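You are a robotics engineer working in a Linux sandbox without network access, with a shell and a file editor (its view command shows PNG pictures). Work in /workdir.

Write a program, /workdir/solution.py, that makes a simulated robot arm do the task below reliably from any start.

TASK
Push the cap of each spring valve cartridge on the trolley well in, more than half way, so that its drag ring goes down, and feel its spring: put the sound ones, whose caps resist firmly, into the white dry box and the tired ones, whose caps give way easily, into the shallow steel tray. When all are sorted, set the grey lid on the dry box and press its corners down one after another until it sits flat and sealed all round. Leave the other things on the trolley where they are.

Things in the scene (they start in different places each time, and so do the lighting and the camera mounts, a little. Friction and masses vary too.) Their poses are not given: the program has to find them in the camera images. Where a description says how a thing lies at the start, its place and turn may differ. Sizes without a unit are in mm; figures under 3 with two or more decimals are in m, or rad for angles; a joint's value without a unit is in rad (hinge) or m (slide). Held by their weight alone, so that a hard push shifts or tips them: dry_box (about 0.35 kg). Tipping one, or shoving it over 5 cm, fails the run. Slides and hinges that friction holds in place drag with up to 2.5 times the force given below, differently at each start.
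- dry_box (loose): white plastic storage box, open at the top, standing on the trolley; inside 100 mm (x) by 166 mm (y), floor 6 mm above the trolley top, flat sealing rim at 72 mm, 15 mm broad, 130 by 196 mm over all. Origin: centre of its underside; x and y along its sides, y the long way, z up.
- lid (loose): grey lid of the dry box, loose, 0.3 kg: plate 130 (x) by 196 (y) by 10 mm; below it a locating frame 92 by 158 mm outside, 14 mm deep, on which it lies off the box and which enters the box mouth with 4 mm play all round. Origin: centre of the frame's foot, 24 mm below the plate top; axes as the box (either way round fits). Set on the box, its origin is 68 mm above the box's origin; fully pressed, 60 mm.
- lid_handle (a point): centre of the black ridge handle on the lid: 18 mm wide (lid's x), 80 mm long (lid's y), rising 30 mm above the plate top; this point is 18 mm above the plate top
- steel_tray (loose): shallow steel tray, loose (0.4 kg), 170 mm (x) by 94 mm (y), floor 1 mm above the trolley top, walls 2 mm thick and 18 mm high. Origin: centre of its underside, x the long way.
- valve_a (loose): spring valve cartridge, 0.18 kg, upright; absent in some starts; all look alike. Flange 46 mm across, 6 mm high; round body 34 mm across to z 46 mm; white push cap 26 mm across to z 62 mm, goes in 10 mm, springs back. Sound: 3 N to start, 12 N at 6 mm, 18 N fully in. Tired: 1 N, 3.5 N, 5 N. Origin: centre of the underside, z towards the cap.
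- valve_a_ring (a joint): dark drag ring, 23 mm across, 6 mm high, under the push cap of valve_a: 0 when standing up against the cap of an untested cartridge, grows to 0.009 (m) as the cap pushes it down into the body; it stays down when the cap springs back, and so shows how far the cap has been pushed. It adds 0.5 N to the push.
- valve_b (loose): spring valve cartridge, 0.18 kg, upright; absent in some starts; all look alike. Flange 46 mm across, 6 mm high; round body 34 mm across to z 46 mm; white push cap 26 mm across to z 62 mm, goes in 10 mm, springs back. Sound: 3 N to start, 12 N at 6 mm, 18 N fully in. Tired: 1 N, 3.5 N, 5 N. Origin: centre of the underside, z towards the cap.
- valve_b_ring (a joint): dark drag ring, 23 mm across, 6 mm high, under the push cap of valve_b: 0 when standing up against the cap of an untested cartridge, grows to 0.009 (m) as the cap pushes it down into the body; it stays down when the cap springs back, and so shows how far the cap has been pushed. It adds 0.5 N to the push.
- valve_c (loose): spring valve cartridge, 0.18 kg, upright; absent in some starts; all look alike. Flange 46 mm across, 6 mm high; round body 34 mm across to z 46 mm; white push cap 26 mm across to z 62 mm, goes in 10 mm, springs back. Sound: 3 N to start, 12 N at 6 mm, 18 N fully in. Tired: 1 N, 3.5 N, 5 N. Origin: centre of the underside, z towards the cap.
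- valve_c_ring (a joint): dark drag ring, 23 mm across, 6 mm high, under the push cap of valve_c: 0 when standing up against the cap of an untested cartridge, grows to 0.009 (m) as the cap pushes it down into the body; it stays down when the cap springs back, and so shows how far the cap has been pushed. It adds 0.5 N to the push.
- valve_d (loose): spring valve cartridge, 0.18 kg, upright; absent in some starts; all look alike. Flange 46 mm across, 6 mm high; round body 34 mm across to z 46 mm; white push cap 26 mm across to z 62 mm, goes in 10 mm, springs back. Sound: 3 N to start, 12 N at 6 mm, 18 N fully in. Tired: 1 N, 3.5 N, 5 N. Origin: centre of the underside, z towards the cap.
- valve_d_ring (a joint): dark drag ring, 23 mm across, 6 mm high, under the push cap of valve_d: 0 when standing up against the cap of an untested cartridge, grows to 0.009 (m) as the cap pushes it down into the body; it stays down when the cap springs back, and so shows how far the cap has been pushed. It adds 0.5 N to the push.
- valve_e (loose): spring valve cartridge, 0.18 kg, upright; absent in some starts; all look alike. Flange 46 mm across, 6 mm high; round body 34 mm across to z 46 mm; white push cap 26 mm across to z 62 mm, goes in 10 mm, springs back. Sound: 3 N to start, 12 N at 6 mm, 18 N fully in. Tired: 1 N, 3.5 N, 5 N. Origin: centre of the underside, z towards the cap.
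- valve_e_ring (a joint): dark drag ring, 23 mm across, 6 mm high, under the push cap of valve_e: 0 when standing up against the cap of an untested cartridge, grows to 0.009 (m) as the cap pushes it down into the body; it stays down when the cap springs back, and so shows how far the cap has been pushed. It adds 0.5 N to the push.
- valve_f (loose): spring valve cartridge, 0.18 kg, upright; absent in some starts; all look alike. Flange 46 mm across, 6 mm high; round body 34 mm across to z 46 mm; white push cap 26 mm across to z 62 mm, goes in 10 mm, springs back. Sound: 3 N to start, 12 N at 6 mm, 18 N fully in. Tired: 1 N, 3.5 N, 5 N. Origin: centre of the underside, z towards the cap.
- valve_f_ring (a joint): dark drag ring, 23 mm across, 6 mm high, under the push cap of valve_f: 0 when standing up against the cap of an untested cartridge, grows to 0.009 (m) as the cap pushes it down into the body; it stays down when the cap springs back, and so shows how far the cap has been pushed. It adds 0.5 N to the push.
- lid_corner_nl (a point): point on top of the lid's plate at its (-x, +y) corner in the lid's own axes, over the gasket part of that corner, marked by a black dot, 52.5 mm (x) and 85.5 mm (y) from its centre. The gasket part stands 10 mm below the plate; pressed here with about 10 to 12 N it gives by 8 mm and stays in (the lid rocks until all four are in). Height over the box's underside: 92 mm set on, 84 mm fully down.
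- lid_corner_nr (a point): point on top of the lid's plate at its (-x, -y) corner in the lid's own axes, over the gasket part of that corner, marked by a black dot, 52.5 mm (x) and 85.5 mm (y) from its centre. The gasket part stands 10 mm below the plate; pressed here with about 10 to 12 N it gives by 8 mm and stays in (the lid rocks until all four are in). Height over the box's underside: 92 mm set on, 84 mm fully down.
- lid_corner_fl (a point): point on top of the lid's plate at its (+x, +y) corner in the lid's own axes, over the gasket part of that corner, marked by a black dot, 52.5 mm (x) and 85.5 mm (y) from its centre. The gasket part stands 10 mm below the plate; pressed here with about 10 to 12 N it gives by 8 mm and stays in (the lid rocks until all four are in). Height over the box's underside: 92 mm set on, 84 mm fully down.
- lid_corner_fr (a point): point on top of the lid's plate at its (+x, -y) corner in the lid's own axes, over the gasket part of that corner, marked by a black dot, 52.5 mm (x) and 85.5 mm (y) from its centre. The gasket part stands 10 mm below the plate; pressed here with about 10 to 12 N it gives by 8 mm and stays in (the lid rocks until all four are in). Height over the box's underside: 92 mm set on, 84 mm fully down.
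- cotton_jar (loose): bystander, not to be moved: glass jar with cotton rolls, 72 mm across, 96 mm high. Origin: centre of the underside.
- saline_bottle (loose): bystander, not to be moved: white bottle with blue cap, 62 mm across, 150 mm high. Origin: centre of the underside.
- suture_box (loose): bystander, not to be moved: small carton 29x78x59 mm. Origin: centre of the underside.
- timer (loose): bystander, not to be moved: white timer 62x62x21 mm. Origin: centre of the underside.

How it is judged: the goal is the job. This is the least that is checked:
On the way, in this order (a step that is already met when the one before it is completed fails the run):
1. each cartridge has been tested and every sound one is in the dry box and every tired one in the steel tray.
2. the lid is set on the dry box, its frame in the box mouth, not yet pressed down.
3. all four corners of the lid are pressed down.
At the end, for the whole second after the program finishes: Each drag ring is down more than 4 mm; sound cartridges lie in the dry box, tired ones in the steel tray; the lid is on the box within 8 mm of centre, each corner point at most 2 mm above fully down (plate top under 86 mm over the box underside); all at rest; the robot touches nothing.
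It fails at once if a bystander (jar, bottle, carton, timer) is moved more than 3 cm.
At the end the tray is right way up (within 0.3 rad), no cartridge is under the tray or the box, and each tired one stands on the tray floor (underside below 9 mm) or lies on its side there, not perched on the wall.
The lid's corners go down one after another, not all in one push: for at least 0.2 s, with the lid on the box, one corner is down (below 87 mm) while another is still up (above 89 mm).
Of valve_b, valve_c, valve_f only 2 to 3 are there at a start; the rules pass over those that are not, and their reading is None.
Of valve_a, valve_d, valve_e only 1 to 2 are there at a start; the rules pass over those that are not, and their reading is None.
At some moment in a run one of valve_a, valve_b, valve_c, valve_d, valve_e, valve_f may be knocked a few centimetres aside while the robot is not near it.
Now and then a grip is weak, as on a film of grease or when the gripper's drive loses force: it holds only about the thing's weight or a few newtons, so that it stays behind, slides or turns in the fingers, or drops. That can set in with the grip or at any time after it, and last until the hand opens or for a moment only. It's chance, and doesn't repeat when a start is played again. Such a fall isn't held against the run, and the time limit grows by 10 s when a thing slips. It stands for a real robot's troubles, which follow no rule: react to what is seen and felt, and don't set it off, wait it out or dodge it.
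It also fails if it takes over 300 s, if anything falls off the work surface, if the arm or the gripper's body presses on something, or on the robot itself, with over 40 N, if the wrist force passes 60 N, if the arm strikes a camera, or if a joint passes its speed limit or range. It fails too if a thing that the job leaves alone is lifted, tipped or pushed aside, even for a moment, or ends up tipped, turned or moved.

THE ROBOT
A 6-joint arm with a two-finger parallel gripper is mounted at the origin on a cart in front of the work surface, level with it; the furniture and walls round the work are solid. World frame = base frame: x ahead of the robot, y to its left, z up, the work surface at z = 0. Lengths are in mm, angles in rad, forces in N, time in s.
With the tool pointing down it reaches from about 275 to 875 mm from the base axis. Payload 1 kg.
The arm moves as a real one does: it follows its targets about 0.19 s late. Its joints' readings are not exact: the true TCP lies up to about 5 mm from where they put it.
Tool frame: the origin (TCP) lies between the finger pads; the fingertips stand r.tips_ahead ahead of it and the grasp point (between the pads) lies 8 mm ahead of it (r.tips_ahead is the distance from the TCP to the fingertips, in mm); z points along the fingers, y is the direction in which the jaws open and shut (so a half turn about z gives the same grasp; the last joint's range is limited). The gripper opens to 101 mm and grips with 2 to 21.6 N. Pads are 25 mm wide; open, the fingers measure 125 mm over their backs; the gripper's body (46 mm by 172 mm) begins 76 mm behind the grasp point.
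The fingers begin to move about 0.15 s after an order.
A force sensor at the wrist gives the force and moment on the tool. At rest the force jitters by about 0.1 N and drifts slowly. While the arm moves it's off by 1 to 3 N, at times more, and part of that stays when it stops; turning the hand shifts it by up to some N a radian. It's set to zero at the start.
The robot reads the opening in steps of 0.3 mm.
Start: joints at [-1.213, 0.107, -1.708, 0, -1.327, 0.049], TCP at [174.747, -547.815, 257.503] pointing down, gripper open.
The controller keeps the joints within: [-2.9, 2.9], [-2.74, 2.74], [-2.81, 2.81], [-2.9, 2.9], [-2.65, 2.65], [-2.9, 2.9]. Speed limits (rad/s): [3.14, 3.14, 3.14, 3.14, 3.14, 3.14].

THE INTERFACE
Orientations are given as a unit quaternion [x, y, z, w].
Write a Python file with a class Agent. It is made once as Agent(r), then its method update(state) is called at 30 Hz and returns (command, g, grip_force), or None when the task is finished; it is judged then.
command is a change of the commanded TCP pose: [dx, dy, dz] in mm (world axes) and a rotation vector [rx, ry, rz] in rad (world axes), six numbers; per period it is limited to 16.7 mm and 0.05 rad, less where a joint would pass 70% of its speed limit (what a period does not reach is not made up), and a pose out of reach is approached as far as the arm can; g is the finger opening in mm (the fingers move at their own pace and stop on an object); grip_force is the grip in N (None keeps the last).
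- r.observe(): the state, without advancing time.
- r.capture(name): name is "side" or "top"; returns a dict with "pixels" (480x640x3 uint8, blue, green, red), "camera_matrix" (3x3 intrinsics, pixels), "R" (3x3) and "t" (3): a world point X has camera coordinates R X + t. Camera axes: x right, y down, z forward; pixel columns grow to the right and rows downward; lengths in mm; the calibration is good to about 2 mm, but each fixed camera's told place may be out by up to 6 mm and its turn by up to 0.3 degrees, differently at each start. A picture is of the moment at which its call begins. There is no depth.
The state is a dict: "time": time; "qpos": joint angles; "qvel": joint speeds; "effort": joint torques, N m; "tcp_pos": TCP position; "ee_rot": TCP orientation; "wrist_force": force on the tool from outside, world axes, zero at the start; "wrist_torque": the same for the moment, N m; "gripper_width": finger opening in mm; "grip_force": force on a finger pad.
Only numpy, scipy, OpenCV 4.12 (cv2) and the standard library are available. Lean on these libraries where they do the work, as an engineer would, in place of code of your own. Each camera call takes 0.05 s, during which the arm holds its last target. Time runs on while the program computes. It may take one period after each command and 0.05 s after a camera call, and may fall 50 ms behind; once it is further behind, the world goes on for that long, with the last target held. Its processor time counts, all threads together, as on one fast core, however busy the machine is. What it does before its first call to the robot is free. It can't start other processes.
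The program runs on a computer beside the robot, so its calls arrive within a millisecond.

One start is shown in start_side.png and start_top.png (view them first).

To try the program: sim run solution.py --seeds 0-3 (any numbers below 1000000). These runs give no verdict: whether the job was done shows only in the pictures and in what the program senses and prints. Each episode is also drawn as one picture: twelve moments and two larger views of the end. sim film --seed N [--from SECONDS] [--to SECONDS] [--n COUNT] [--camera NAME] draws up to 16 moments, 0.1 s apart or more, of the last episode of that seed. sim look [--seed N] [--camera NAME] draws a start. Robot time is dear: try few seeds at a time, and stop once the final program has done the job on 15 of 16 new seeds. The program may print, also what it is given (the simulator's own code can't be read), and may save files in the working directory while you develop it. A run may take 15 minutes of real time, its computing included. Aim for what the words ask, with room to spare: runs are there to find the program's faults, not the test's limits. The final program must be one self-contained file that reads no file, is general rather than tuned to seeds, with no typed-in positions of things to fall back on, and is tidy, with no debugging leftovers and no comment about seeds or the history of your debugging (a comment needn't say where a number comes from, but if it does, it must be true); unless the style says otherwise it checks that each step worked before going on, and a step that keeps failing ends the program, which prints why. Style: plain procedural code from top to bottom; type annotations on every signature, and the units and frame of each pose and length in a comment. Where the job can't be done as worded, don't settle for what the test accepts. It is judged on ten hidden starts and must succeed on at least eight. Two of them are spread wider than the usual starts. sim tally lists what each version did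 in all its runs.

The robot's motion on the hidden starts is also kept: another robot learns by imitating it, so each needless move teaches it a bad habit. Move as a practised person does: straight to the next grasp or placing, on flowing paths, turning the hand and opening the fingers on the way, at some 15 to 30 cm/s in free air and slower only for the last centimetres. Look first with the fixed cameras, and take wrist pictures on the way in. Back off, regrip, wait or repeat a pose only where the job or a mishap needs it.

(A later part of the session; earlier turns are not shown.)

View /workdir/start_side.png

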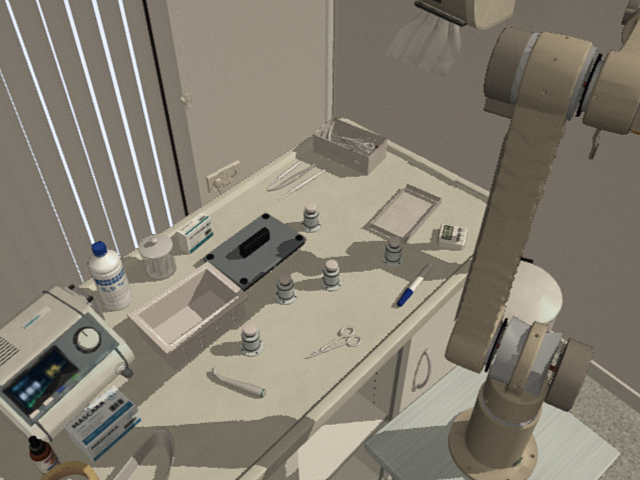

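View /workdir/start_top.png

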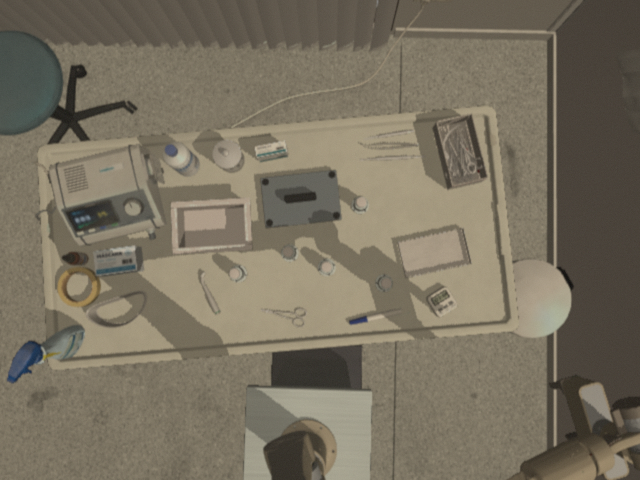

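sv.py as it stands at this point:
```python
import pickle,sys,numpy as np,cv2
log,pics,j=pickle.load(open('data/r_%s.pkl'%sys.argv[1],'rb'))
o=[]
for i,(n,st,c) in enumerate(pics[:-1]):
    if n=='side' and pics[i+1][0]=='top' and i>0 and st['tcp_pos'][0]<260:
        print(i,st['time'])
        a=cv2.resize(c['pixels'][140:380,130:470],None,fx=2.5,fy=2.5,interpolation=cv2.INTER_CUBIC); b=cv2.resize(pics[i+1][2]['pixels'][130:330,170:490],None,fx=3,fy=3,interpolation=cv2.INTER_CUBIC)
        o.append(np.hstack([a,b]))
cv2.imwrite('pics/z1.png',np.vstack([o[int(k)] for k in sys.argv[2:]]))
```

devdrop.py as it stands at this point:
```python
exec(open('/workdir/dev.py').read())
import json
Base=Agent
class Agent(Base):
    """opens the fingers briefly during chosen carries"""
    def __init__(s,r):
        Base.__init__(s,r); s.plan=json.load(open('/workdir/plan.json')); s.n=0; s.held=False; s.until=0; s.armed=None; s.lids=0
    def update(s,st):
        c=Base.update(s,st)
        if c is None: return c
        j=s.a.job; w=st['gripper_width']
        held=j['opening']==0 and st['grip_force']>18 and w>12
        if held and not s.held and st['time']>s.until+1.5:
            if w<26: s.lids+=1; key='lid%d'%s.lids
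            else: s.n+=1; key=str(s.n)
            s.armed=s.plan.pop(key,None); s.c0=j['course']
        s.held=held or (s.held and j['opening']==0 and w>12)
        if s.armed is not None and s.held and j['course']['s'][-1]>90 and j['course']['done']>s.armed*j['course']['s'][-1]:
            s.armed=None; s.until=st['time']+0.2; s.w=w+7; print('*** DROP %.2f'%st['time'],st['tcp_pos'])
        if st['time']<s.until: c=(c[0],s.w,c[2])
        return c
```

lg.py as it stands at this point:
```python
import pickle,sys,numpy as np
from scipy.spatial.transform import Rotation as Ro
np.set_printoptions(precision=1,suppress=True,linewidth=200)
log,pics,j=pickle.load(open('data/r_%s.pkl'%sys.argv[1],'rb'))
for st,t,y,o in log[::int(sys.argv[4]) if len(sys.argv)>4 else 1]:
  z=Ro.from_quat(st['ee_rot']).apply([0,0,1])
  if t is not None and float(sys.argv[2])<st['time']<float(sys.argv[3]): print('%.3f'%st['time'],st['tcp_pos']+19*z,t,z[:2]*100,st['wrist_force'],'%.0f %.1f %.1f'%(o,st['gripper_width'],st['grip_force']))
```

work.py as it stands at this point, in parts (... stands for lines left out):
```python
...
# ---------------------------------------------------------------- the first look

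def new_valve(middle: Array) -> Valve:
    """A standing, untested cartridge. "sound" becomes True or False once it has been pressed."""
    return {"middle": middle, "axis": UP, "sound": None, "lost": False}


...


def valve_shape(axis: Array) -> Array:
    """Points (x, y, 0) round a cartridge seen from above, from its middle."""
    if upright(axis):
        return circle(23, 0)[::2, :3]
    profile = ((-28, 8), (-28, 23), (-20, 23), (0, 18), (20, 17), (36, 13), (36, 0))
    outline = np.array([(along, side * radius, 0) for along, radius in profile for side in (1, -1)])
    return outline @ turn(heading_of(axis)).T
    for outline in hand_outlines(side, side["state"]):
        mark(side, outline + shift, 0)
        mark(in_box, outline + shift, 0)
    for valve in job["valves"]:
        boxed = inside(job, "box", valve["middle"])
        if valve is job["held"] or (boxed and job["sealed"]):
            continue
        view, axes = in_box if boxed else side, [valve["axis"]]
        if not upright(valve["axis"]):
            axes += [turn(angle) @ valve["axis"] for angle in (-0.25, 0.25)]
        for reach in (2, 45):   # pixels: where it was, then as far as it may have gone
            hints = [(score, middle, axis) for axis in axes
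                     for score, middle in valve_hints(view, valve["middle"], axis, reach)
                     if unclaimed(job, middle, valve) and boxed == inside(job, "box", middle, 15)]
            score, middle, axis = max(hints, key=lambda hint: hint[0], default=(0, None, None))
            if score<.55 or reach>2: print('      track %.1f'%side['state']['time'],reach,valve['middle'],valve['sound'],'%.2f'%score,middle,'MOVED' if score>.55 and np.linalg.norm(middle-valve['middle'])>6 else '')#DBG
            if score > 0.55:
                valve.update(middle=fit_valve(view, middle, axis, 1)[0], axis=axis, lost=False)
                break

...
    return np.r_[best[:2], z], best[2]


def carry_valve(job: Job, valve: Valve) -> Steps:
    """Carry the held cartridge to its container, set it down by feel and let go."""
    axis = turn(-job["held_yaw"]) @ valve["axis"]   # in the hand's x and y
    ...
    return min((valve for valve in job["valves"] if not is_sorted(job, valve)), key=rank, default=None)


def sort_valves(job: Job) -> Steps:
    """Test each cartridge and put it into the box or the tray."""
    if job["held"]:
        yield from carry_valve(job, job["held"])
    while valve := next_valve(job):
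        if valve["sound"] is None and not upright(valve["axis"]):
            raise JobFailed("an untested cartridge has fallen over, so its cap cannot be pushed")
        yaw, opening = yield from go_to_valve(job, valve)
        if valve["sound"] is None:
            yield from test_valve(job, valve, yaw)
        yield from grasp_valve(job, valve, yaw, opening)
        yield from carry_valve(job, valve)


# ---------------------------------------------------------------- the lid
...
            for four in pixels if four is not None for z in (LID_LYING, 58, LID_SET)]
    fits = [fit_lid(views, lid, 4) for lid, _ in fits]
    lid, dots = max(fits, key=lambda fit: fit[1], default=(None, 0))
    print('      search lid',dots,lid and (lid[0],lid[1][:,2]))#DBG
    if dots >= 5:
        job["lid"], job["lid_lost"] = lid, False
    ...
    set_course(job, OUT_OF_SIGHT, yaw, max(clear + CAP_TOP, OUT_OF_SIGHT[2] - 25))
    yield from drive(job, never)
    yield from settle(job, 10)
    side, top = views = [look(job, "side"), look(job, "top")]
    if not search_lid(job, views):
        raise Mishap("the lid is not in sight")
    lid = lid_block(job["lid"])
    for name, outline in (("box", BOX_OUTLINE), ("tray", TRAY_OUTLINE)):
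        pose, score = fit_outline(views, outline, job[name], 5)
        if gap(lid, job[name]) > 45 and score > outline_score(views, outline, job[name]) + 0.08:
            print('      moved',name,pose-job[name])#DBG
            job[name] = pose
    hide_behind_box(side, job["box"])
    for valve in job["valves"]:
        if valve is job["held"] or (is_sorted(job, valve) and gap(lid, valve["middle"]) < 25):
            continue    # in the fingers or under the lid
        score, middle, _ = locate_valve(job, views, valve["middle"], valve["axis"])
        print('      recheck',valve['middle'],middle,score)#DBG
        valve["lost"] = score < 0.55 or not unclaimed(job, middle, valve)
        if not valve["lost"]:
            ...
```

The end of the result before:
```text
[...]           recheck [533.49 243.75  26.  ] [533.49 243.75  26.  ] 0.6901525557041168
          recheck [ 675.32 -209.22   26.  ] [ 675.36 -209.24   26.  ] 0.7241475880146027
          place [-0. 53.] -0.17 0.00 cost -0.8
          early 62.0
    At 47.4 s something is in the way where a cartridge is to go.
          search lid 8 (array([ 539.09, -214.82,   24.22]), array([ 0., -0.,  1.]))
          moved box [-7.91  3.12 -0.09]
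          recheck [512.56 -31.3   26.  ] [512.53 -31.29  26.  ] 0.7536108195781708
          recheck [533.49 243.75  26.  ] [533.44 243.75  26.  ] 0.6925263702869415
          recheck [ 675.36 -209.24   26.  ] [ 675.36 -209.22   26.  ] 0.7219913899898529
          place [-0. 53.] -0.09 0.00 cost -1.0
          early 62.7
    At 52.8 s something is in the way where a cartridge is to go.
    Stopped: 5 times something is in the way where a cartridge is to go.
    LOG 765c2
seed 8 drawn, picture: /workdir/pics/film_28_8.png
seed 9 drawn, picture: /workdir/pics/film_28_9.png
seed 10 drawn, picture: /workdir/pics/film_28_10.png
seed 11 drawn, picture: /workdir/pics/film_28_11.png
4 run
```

```bash
cd /workdir; python3 sv.py fb703 0 1; cp pics/z1.png pics/a.png; python3 sv.py 6f6fd 0; cp pics/z1.png pics/b.png;  python3 sv.py 765c2 1 2 5; python3 -c "
import cv2,numpy as np
cv2.imwrite('pics/z2.png',np.vstack([cv2.imread('pics/a.png'),cv2.imread('pics/b.png')]))"
```

View /workdir/pics/z2.png

View /workdir/pics/z1.png

```text
8 20.0667
19 49.6167
21 55.45
23 61.275
25 67.0667
8 20.1083
4 10.4167
10 24.4917
13 33.9417
15 39.3333
17 44.7333
19 50.1583
```

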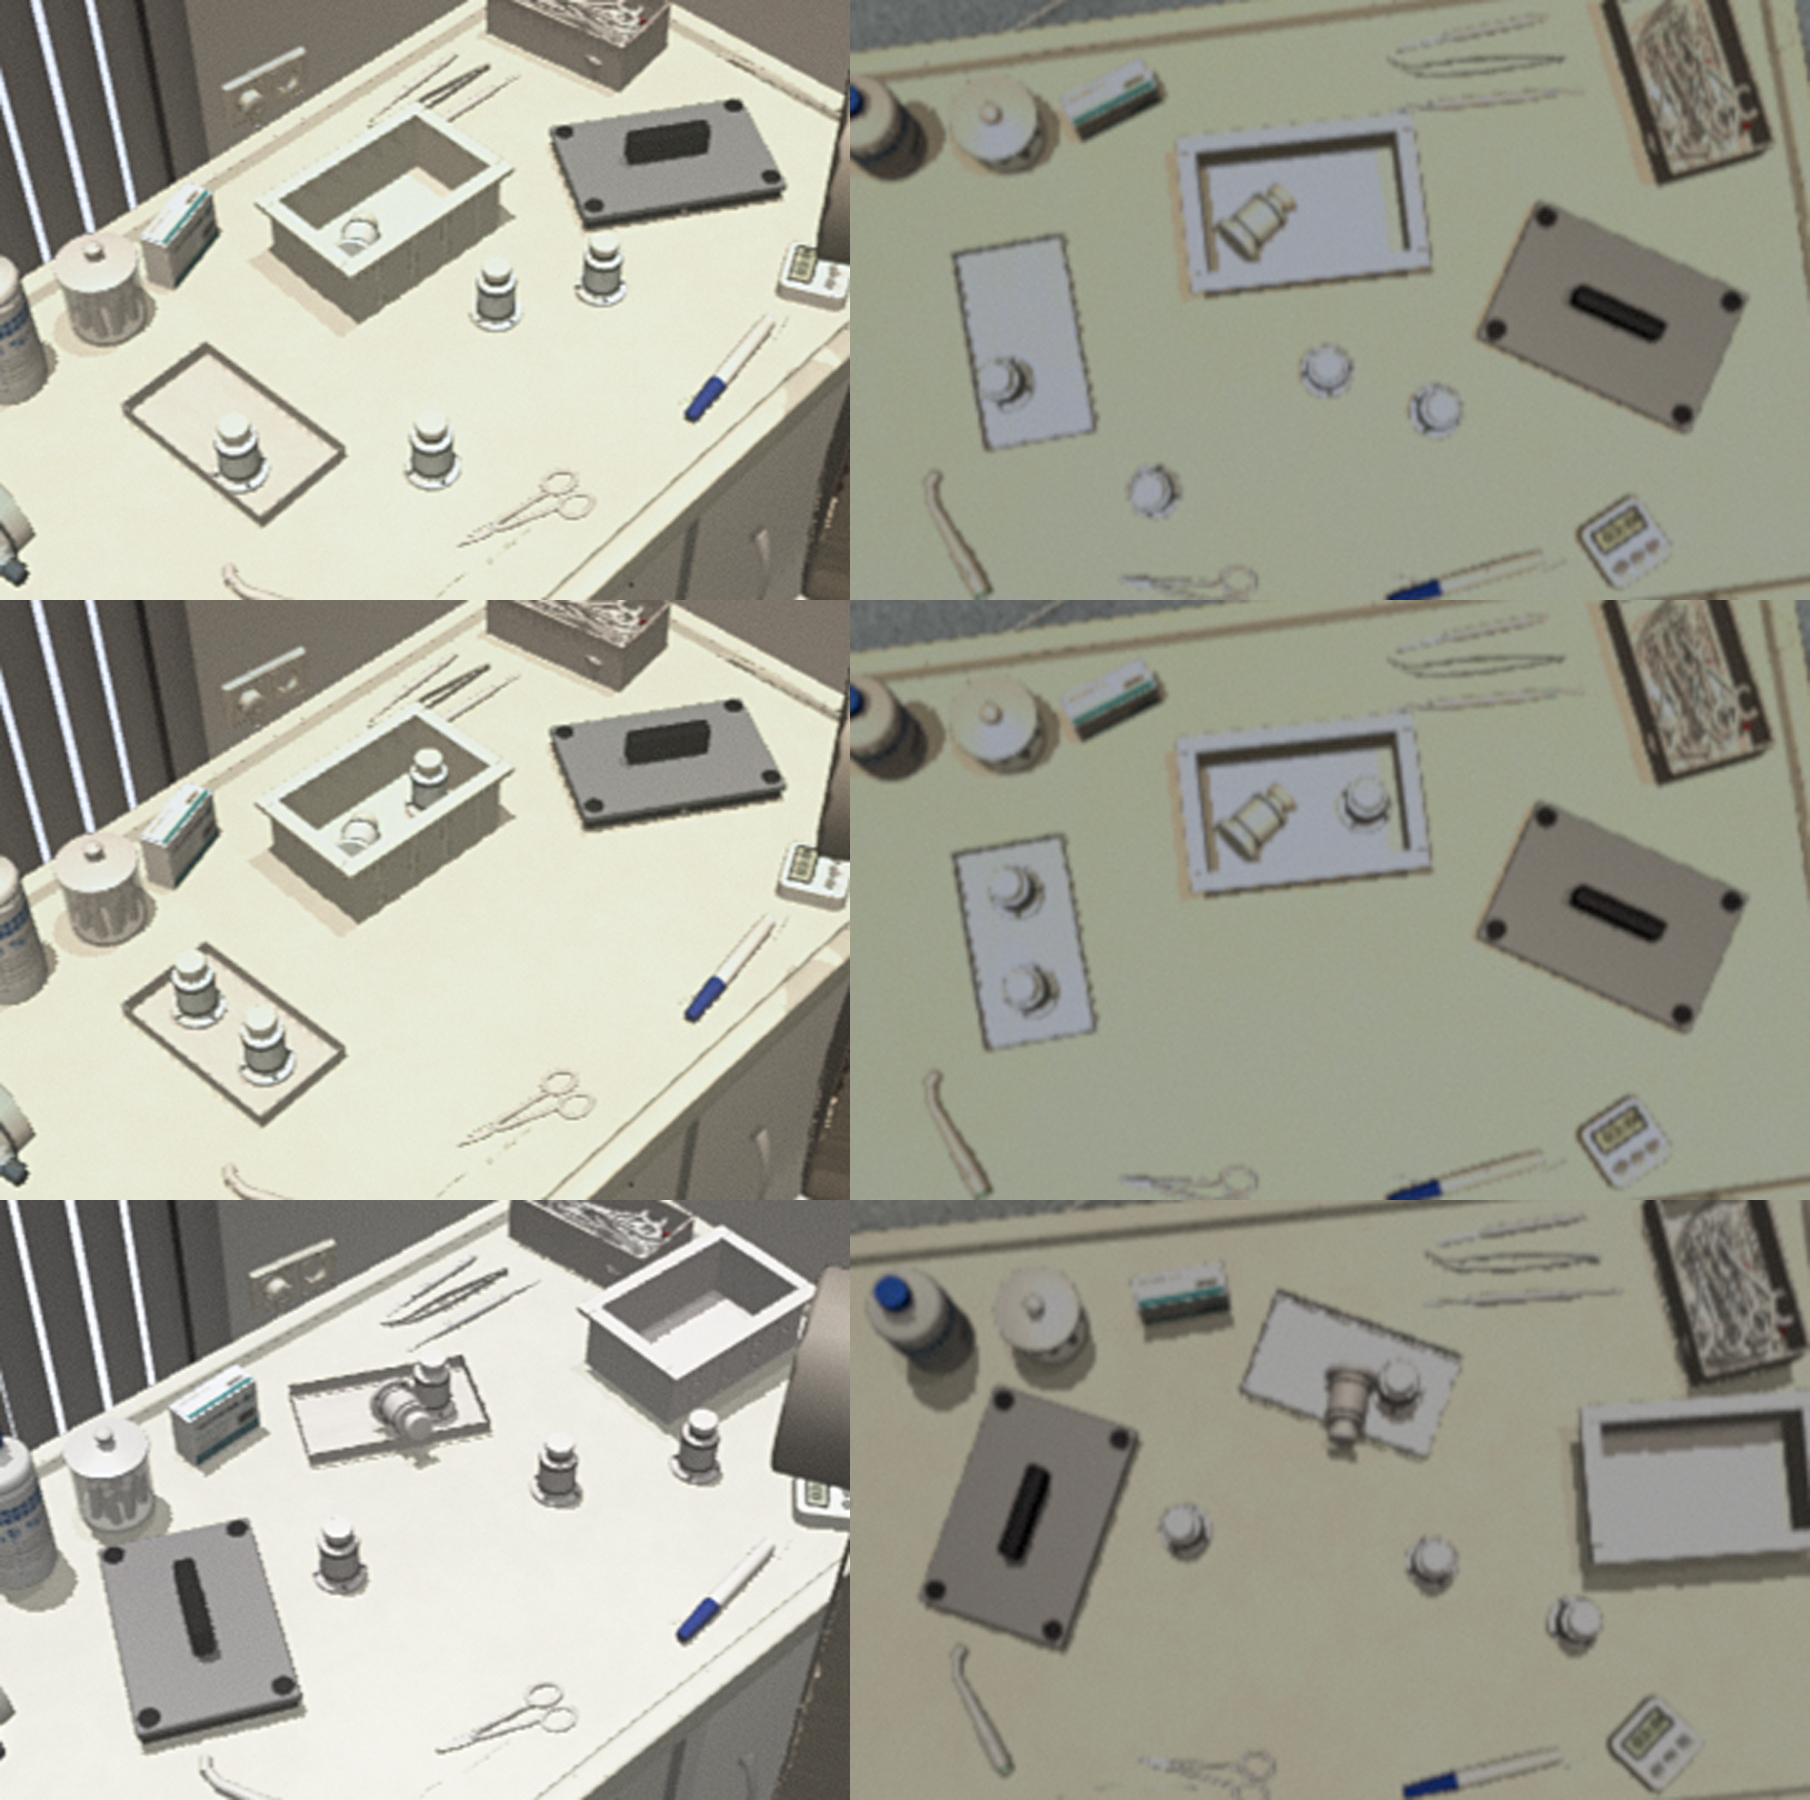

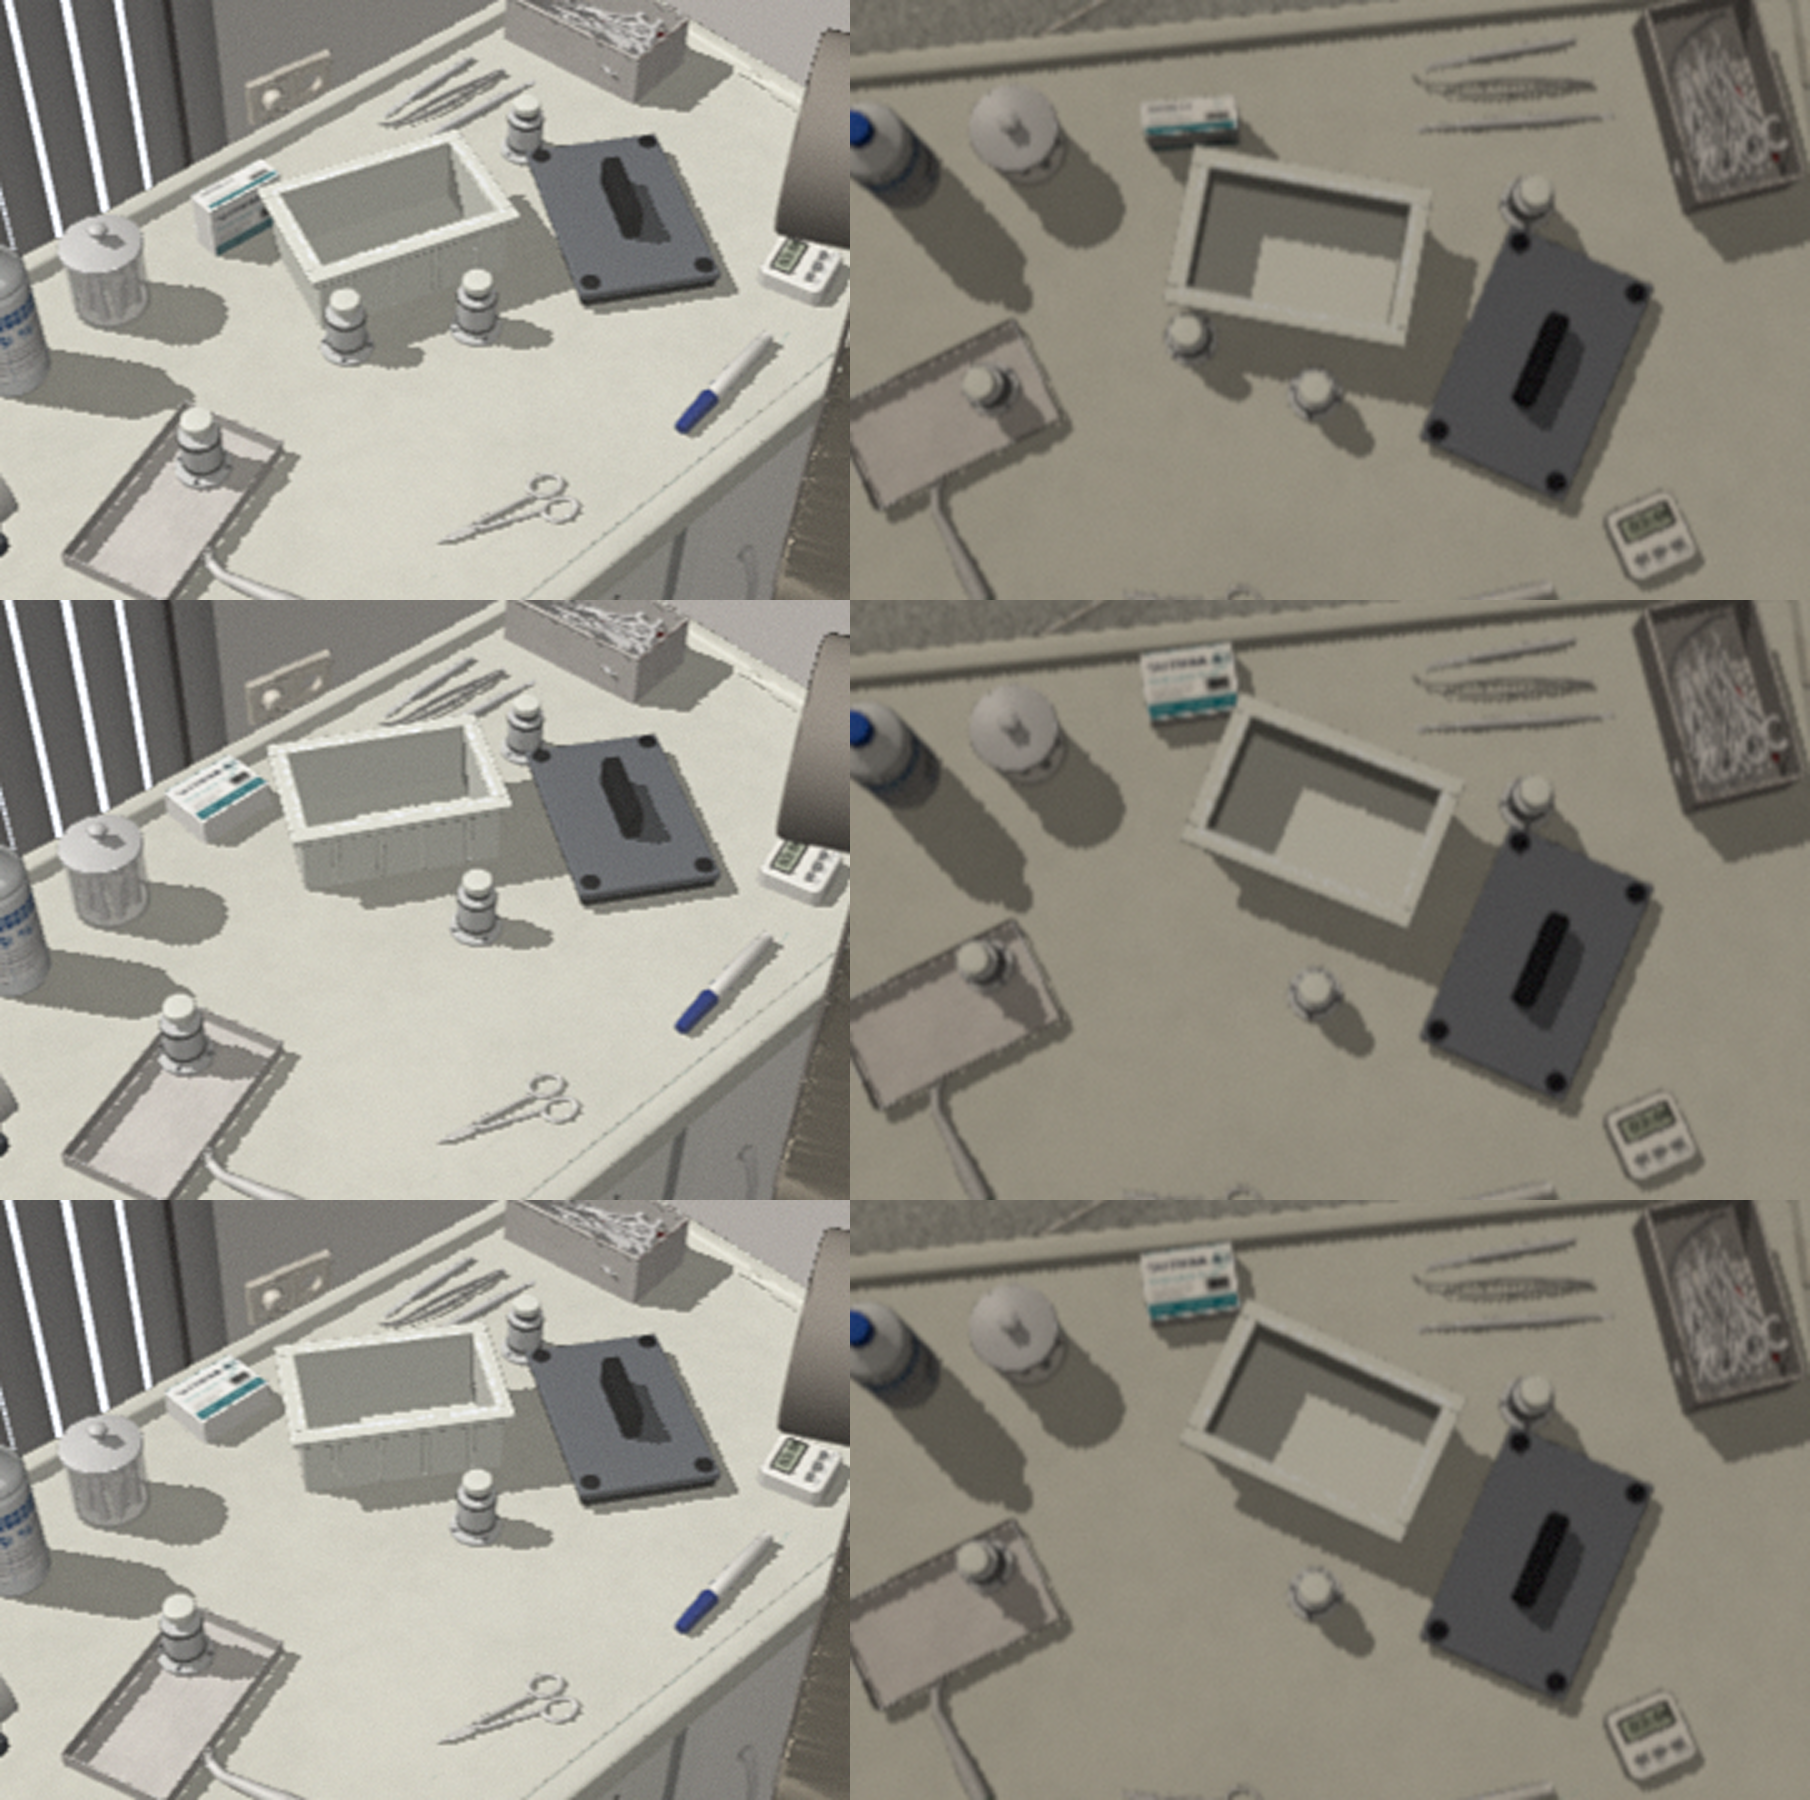

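```bash
cd /workdir; python3 - <<'E'
exec(open('ed.py').read())
rep('''    """Points (x, y, 0) round a cartridge seen from above, from its middle."""
    if upright(axis):
        return circle(23, 0)[::2, :3]
    profile = ((-28, 8), (-28, 23), (-20, 23), (0, 18), (20, 17), (36, 13), (36, 0))''','''    """Points (x, y, 0) that cover a cartridge seen from above, from its middle."""
    if upright(axis):
        return np.vstack([circle(23, 0)[::2, :3], circle(10, 0)[::6, :3]])
    profile = ((-28, 8), (-28, 23), (-20, 23), (0, 18), (20, 17), (36, 13), (36, 4), (0, 4))''')
rep('''        for reach in (2, 45):   # pixels: where it was, then as far as it may have gone''','''        # First where it was, then within as many pixels as it may have gone.
        for reach, least in ((2, 0.55 if valve["lost"] else 0.47), (45, 0.55)):''')
rep("if score > 0.55:\n                valve.update(middle=fit","if score > least:\n                valve.update(middle=fit")
rep("if score<.55 or reach>2:","if reach>2:")
rep('''def carry_valve(''','''def draw_out(job: Job, valve: Valve) -> Steps:
    """Slide the held cartridge out from under the box's rim or the lid's plate, if it is there."""
    for eave in (block(job["box"], BOX_OUTSIDE, 0, BOX_RIM), lid_block(job["lid"])):
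        middle = valve["middle"]
        lack = 5 - gap(eave, middle + valve_shape(valve["axis"])).min()
        if lack > 0 and gap(eave, middle) > 0:
            away = gap(eave, middle + np.eye(3)) - gap(eave, middle)
            valve["middle"] = middle + away * (lack + 3)
            print('   DRAW OUT',away*(lack+3))#DBG
            set_course(job, np.r_[valve["middle"][:2], grip_height(valve) + 3], job["yaw"], 0, 99, 70)
            yield from drive(job, never)


def carry_valve(''')
rep('''        yield from grasp_valve(job, valve, yaw, opening)
''','''        yield from grasp_valve(job, valve, yaw, opening)
        yield from draw_out(job, valve)
''')
rep('''    while valve := next_valve(job):
''','''    while valve := next_valve(job):
        valve = neighbour_in_the_way(job, valve) or valve
''')
rep('''def sort_valves(''','''def neighbour_in_the_way(job: Job, valve: Valve) -> Optional[Valve]:
    """A standing cartridge that leaves the fingers no room at this one and has to be moved first."""
    yaw, opening = choose_grip(job, valve)
    fingers = footprints(finger_shape(opening), np.array([[*valve["middle"][:2], yaw]]))
    for other in job["valves"]:
        if (other is not valve and upright(other["axis"]) and not other["shifted"]
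                and gap(valve_block(other, 17.5), fingers).min() < 1):
            print('   IN THE WAY',other['middle'])#DBG
            other["shifted"] = True
            return other
    return None


def sort_valves(''')
rep('''"sound": None, "lost": False}''','''"sound": None, "lost": False, "shifted": False}''')
rep('''    """A standing, untested cartridge. "sound" becomes True or False once it has been pressed."""''','''    """A standing, untested cartridge; its axis points to the cap.

    "sound" becomes True or False once it has been pressed; "lost" means that its place is not
    known for sure; "shifted" that it has once been moved to make room.
    """''')
span('''    for name, outline in (("box"''','''    for valve in job["valves"]:
        if valve is job["held"] or (is_sorted''','''    for name, outline in (("box", BOX_OUTLINE), ("tray", TRAY_OUTLINE)):
        before = outline_score(views, outline, job[name])
        fits = [fit_outline(views, outline, job[name], 3)]
        if before < 0.45:
            fits.append(find_outline(views, outline, 36, []))
        pose, score = max(fits, key=lambda fit: fit[1])
        print('      moved?',name,pose-job[name],before,score)#DBG
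        if score > max(before + 0.05, 0.45) and np.linalg.norm(pose[:2] - job[name][:2]) < 60:
            job[name] = pose
    track_valves(job, side)
''')
rep('''    side, top = views = [look(job, "side"), look(job, "top")]
    if not search_lid''','''    side, _ = views = [look(job, "side"), look(job, "top")]
    if not search_lid''')
save()
E
echo '{"1":0.45,"3":0.55,"5":0.5}' > plan.json
sim run devdrop.py --seeds 8,9,11 2>&1 | grep -v '^ *v ' > out.txt; grep -v -e felt -e ' hand \[' -e learn -e CORNER -e closed -e recheck -e 'search lid' -e SLIP out.txt
```

```text
seed 8: ran (58.87 s, 1.27 s of it while the program computed)
  peaks (forces smoothed over 0.04 s; joint_speed as a share of its limit): {'wrist_N': 21.83, 'joint_speed': 0.24}
  printed:
    box 0.6064166393551026 tray 0.722440587028325
       TEST False 5.0 3.9 9.0
          place [-42.   0.] 0.00 -0.03 cost -0.9
    *** DROP 6.54 [446.94 -72.46 148.48]
    At 7.1 s a cartridge slipped in the fingers.
          track 7.5 45 [478.68  75.95  26.  ] False 0.77 [462.39  -4.03  26.  ] MOVED
          place [-42.   0.] 0.00 -0.03 cost -1.5
          early 2.1
       TEST True 10.3 7.2 6.7
          place [-0. 53.] -0.05 -0.00 cost -2.1
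    *** DROP 15.91 [540.    69.74 154.33]
    At 16.5 s a cartridge slipped in the fingers.
          track 17.3 45 [640.5   13.51  26.  ] True 0.41 [ 636.39 -109.5    26.  ] 
          moved? box [ 0.18 -0.05 -0.  ] 0.6197890136812896 0.6195918699402679
          moved? tray [-0.13  0.61  0.  ] 0.7170237235487393 0.7183900607193388
          track 20.1 45 [640.5   13.51  26.  ] True 0.41 [ 636.39 -109.5    26.  ] 
          track 20.1 45 [506.31 189.69  27.  ] False 0.80 [510.59 210.83  27.  ] MOVED
          cand 0.871798038482666 [638.97  -4.51  26.  ] [ 0.88 -0.46 -0.15]
          cand 0.39436785131692886 [754.91  93.22  39.99] [0. 0. 1.]
          cand 0.40235596895217896 [712.53 -96.65  57.06] [0.96 0.22 0.15]
       TEST True 11.0 7.4 6.9
          place [  0. -53.] 0.00 -0.00 cost -2.1
          early 0.7
       TEST False 5.5 4.4 9.0
          place [42. -0.] 0.00 -0.07 cost -1.3
    *** DROP 31.68 [538.62  26.59 158.49]
    At 32.2 s a cartridge slipped in the fingers.
          track 32.6 45 [579.28 171.81  26.  ] False 0.83 [558.83  94.47  26.  ] MOVED
          place [42. -0.] 0.00 -0.07 cost -1.8
          early 2.0
          track 37.2 45 [637.08  -3.23  26.  ] True 0.51 [666.75 -28.07  26.  ] 
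       TEST True 11.3 8.2 7.1
          place [-16.    -8.83] 0.00 -0.00 cost 26.4
       WEAK 39.95 10.376362949609756
          early 4.1
          track 42.4 45 [653.25 -95.34  32.  ] True 0.54 [622.43 -39.53  32.  ] 
       HELD 5 [ 1.  -1.6 -8.4] [0.4 0.3] 0.003
       LID 5 [0.9 0.2] 0.003 [91. 91. 92. 92.]
       LID 7 [ 0.7 -0.1] -0.005 [83.8 83.7 83.9 83.9]
    Done: the cartridges are sorted and the lid is sealed.
    LOG fb703
seed 9: ran (58.03 s, 1.3 s of it while the program computed)
  peaks (forces smoothed over 0.04 s; joint_speed as a share of its limit): {'wrist_N': 19.13, 'joint_speed': 0.45}
  printed:
    box 0.6475020806423315 tray 0.6915959886762245
       TEST False 4.0 3.0 9.0
          place [-42.  -0.] 0.00 -1.10 cost -1.4
    *** DROP 6.53 [482.21 -98.52 144.52]
    At 7.1 s a cartridge slipped in the fingers.
          track 7.5 45 [636.84 -86.12  26.  ] False 0.66 [559.6 -91.4  26. ] MOVED
          track 8.1 45 [ 674.68 -166.93   26.  ] None 0.47 [ 678.54 -297.38   26.  ] 
          place [-42.  -0.] 0.00 1.52 cost -1.8
          early 2.4
       TEST False 4.9 4.1 9.0
          place [42.  0.] 0.00 -1.18 cost -1.6
    *** DROP 15.70 [ 681.09 -124.53  145.85]
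    At 16.3 s a cartridge slipped in the fingers.
          track 17.1 45 [693.4   -6.52  26.  ] False 0.65 [693.31 -41.9   26.  ] MOVED
          track 17.9 45 [693.19 -43.07  26.  ] False 0.36 [630.67 -58.67  26.  ] 
       TEST True 10.7 7.1 6.7
          place [ 0. 53.] 0.04 0.00 cost -1.5
          early 0.6
       TEST True 10.7 7.4 6.7
          place [ -0. -53.] -0.26 0.00 cost -1.7
    *** DROP 28.10 [ 495.67 -275.38  156.2 ]
    At 28.7 s a cartridge slipped in the fingers.
          track 29.3 45 [ 583.15 -380.53   26.  ] True 0.43 [ 568.09 -389.54   26.  ] 
          moved? box [ 0.17 -0.13  0.  ] 0.6760141646191877 0.6775717934769361
          moved? tray [-0.54  0.47 -0.01] 0.6658458606470227 0.6672985320766882
          track 31.4 45 [ 583.15 -380.53   26.  ] True 0.43 [ 569.46 -387.55   26.  ] 
          cand 0.8383885622024536 [ 577.93 -318.29   26.  ] [ 0.99  0.08 -0.15]
          cand 0.567274808883667 [ 527.67 -267.81   27.02] [-0.   -0.99 -0.15]
          cand 0.4024302556352404 [ 806.14 -439.54   55.05] [-0.99 -0.07 -0.15]
          track 33.6 45 [ 579.68 -279.7    32.  ] True 0.39 [ 563.76 -385.1    32.  ] 
          track 33.6 45 [ 577.93 -318.29   26.  ] True 0.47 [ 584.97 -378.58   26.  ] 
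       TEST True 10.5 7.7 6.7
          place [ -0. -53.] 0.00 0.00 cost -1.8
          early 0.8
       HELD 5 [ 1.4  0.1 -7.3] [0.7 0.8] -0.001
       LID 5 [ 0.  -0.1] -0.000 [90.8 91.4 90.2 89.7]
       LID 5 [-0.5 -0.1] 0.002 [82.2 84.2 85.6 83.6]
    Done: the cartridges are sorted and the lid is sealed.
    LOG 6f6fd
seed 11: ran (66.38 s, 1.85 s of it while the program computed)
  peaks (forces smoothed over 0.04 s; joint_speed as a share of its limit): {'wrist_N': 21.01, 'joint_speed': 0.49}
  printed:
    box 0.6627127965118569 tray 0.649715727609665
       TEST False 5.4 4.1 9.0
          place [-42.   0.] 0.00 0.96 cost -1.1
    *** DROP 6.52 [451.12   1.53 110.92]
    At 7.1 s a cartridge slipped in the fingers.
          track 7.5 45 [489.77 153.36  26.  ] False 0.53 [467.46  70.73  26.  ] 
          moved? box [0.12 0.04 0.  ] 0.6625987398247326 0.6623395225767985
          moved? tray [-0.11  0.09  0.  ] 0.6508581467024583 0.6513801748399108
          track 10.4 45 [489.77 153.36  26.  ] False 0.67 [467.46  70.73  26.  ] MOVED
          place [-42.   0.] 0.00 0.96 cost -1.6
          early 2.3
          track 16.6 45 [ 675.   -209.32   26.  ] None 0.50 [ 668.85 -147.92   26.  ] 
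       TEST True 10.9 7.7 6.9
          place [  0. -53.] -0.01 0.00 cost -1.9
    *** DROP 20.27 [482.84 111.39 157.09]
    At 20.8 s a cartridge slipped in the fingers.
          track 21.4 45 [617.82  42.86  26.  ] True 0.45 [617.73  48.14  26.  ] 
          moved? box [ 0.41 -0.27 -0.01] 0.6616715380427163 0.6671269961957349
          moved? tray [0.02 0.18 0.  ] 0.6226668936814377 0.6232042508217693
          track 24.2 45 [617.82  42.86  26.  ] True 0.45 [617.73  48.14  26.  ] 
          cand 0.7355780303478241 [556.93  72.74  26.  ] [0. 0. 1.]
          cand 0.5323659479618073 [802.13  89.73  61.01] [-0.   -1.   -0.08]
          cand 0.3267984483183767 [811.2  118.85  20.  ] [-0.   -0.99 -0.15]
          track 26.8 45 [514.33 238.31  26.  ] False 0.65 [535.66 242.27  26.  ] MOVED
          track 26.8 45 [ 675.32 -209.3    26.  ] None 0.34 [ 675.32 -209.3    26.  ] 
       DRAW OUT [-17.29   2.43   0.  ]
          place [  0. -53.] -1.40 -0.00 cost -0.2
          early 1.6
       TEST True 11.1 7.4 6.8
          place [-0. 53.] 0.87 0.00 cost -1.0
    *** DROP 35.58 [539.95 -38.81 147.05]
    At 36.2 s a cartridge slipped in the fingers.
          track 36.8 45 [612.29 -67.54  26.  ] True 0.37 [611.33  -1.36  26.  ] 
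          moved? box [ 0.44 -0.11 -0.01] 0.6808016901768804 0.686046470632098
          moved? tray [-0.1  -0.04 -0.  ] 0.6271160670659337 0.6276175378659332
          track 39.4 45 [612.29 -67.54  26.  ] True 0.38 [611.33  -1.36  26.  ] 
          cand 0.8296868801116943 [608.24 -56.29  26.  ] [ 0.98 -0.15 -0.15]
          cand 0.304494880380378 [810.97 120.39  20.  ] [ 0.07 -0.99 -0.15]
          cand 0.3814578577876091 [807.82  67.1   57.72] [-0.29 -0.94  0.15]
       TEST False 5.8 4.7 9.0
       DRAW OUT [ 5.61 -2.41  0.  ]
          place [42. -0.] -0.79 1.38 cost 0.8
          early 2.3
          track 48.6 45 [535.41 242.74  26.  ] False 0.56 [474.78 312.92  26.  ] MOVED
          track 51.1 45 [476.04 312.37  26.  ] False 0.62 [536.79 242.09  26.  ] MOVED
       HELD 5 [ 0.6 -0.1 -8.7] [1.1 0.3] -0.000
       LID 5 [-0.3  0.3] 0.001 [91.5 91.9 92.3 91.9]
       LID 6 [-0.3  0.7] -0.006 [83.6 83.8 83.7 83.6]
    Done: the cartridges are sorted and the lid is sealed.
    LOG 765c2
seed 8 drawn, picture: /workdir/pics/film_31_8.png
seed 9 drawn, picture: /workdir/pics/film_31_9.png
seed 11 drawn, picture: /workdir/pics/film_31_11.png
3 run
```

View /workdir/pics/film_31_9.png

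```bash
cd /workdir; sed -n '/^seed 8: ran/,/LOG/p' out.txt | grep -e CORNER -e 'felt 4[0-9]' ; python3 lg.py fb703 39.8 42.3 3
```

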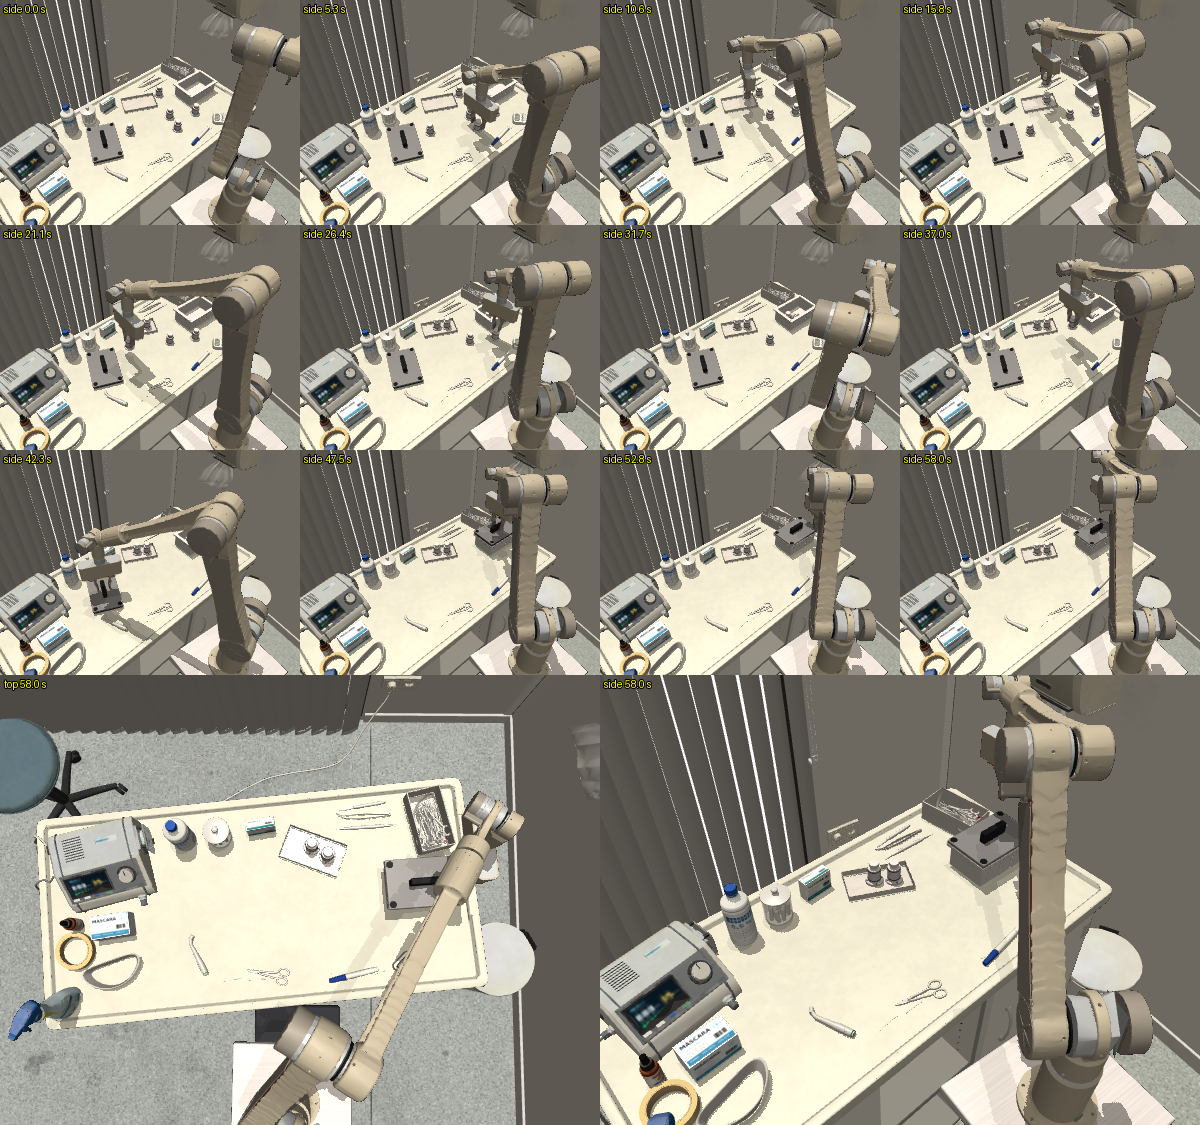

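```text
          felt 42.28 38.2:0.9 36.6:5.7 | slide [1.5 0.1]
          felt 44.52 56.1:-0.5 42.6:-1.5 | slide [-0.7  1.3]
          felt 47.75 106.4:-0.7 104.5:0.1 101.8:12.7 | slide [ 0.4 -0.1]
       CORNER 1.8 21.4
       CORNER 0.9 14.9
       CORNER 1.1 16.4
       CORNER 0.7 14.2
39.817 [419.2  95.8  27.4] [418.8  95.8  27.6] [0.1 0. ] [-1.6  1.   0.5] 0 33.5 21.6
39.917 [419.2  95.9  27.3] [418.8  95.8  36.6] [0.1 0. ] [-1.7  1.1  0.8] 0 33.5 16.6
40.017 [418.5  95.6  28.1] [418.8  95.8  54.6] [-0. -0.] [ 0.2  1.7 -2. ] 0 33.8 9.0
40.117 [414.5  94.6  35. ] [418.8  95.8  80.9] [-1.  -0.2] [-1.1  1.1 -2.9] 0 33.5 21.6
40.217 [414.2  94.5  51.5] [418.8  95.8 105.9] [-1.  -0.2] [-0.9  0.7 -2.4] 0 33.5 21.6
40.317 [416.6  95.1  76.2] [422.3  93.5 121.9] [-0.5 -0.1] [-1.2  1.7 -1.8] 0 33.5 21.6
40.417 [418.2  95.5  99.5] [437.3  83.8 132.8] [-0.2  0. ] [-1.5  1.9 -2.1] 0 33.5 21.6
40.517 [422.6  92.4 116.3] [460.   69.1 138.4] [-0.3  0.1] [-1.6  1.5 -1.4] 0 33.5 21.6
40.617 [436.   83.8 128.2] [483.5  54.  140.3] [-0.3  0.1] [-1.7  0.6 -1.5] 0 33.5 21.6
40.717 [456.6  71.3 135.3] [507.   38.8 140.5] [-0.1  0.1] [-1.1  1.5 -1.9] 0 33.5 21.6
40.817 [478.4  56.9 137.8] [530.5  23.6 140.5] [-0.3  0. ] [ 0.1  1.  -2.2] 0 33.5 21.6
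40.917 [501.1  41.9 138.1] [554.    8.4 140.5] [-0.5  0. ] [-0.5  2.  -2.2] 0 33.5 21.6
41.017 [524.3  26.8 137.9] [577.5  -6.8 140. ] [-0.6  0. ] [-0.8  2.1 -2.5] 0 33.5 21.6
41.117 [547.7  11.6 137.4] [600.9 -22.  137.3] [-0.7  0. ] [-1.4  1.2 -1.5] 0 33.5 21.6
41.217 [571.3  -3.5 136.4] [622.3 -35.8 130.1] [-0.7  0. ] [-0.7  1.5 -2.4] 0 33.5 21.6
41.317 [595.  -18.6 133.2] [633.8 -43.2 118.1] [-0.7  0.1] [-1.3  1.4 -1.8] 0 33.5 21.6
41.417 [615.4 -32.2 126. ] [635.2 -44.2 102.3] [-0.5  0. ] [ 0.2  1.2 -1.7] 0 33.5 21.6
41.517 [626.9 -40.3 113.8] [635.2 -44.2  86.3] [-0.6  0. ] [ 0.1  0.6 -1.7] 0 33.5 21.6
41.617 [630.1 -42.8  98.8] [635.2 -44.2  70.3] [-0.9  0.1] [-0.   1.2 -1.5] 0 33.5 21.6
41.717 [633.  -43.3  85.2] [635.2 -44.2  54.3] [-0.5  0.1] [-0.8  1.3 -1.7] 0 33.5 21.6
41.817 [635.2 -43.5  72. ] [635.2 -44.2  42.8] [-0.1  0. ] [-0.6  1.  -1.6] 0 33.5 21.6
41.917 [634.8 -43.6  56.5] [635.2 -44.2  38.6] [-0.2  0. ] [-0.5  0.3 -2. ] 0 33.5 21.6
42.017 [633.2 -43.7  44.4] [635.2 -44.2  35.1] [-0.5  0.1] [-0.7  1.8 -3.2] 0 33.5 21.6
42.117 [634.6 -43.9  39.7] [635.2 -44.2  31.6] [-0.2  0. ] [-1.4  1.2 -2.3] 0 33.5 21.6
42.217 [636.5 -44.1  37.3] [635.2 -44.2  28.1] [ 0.3 -0. ] [-1.   1.1 -1.5] 0 33.5 21.6
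```

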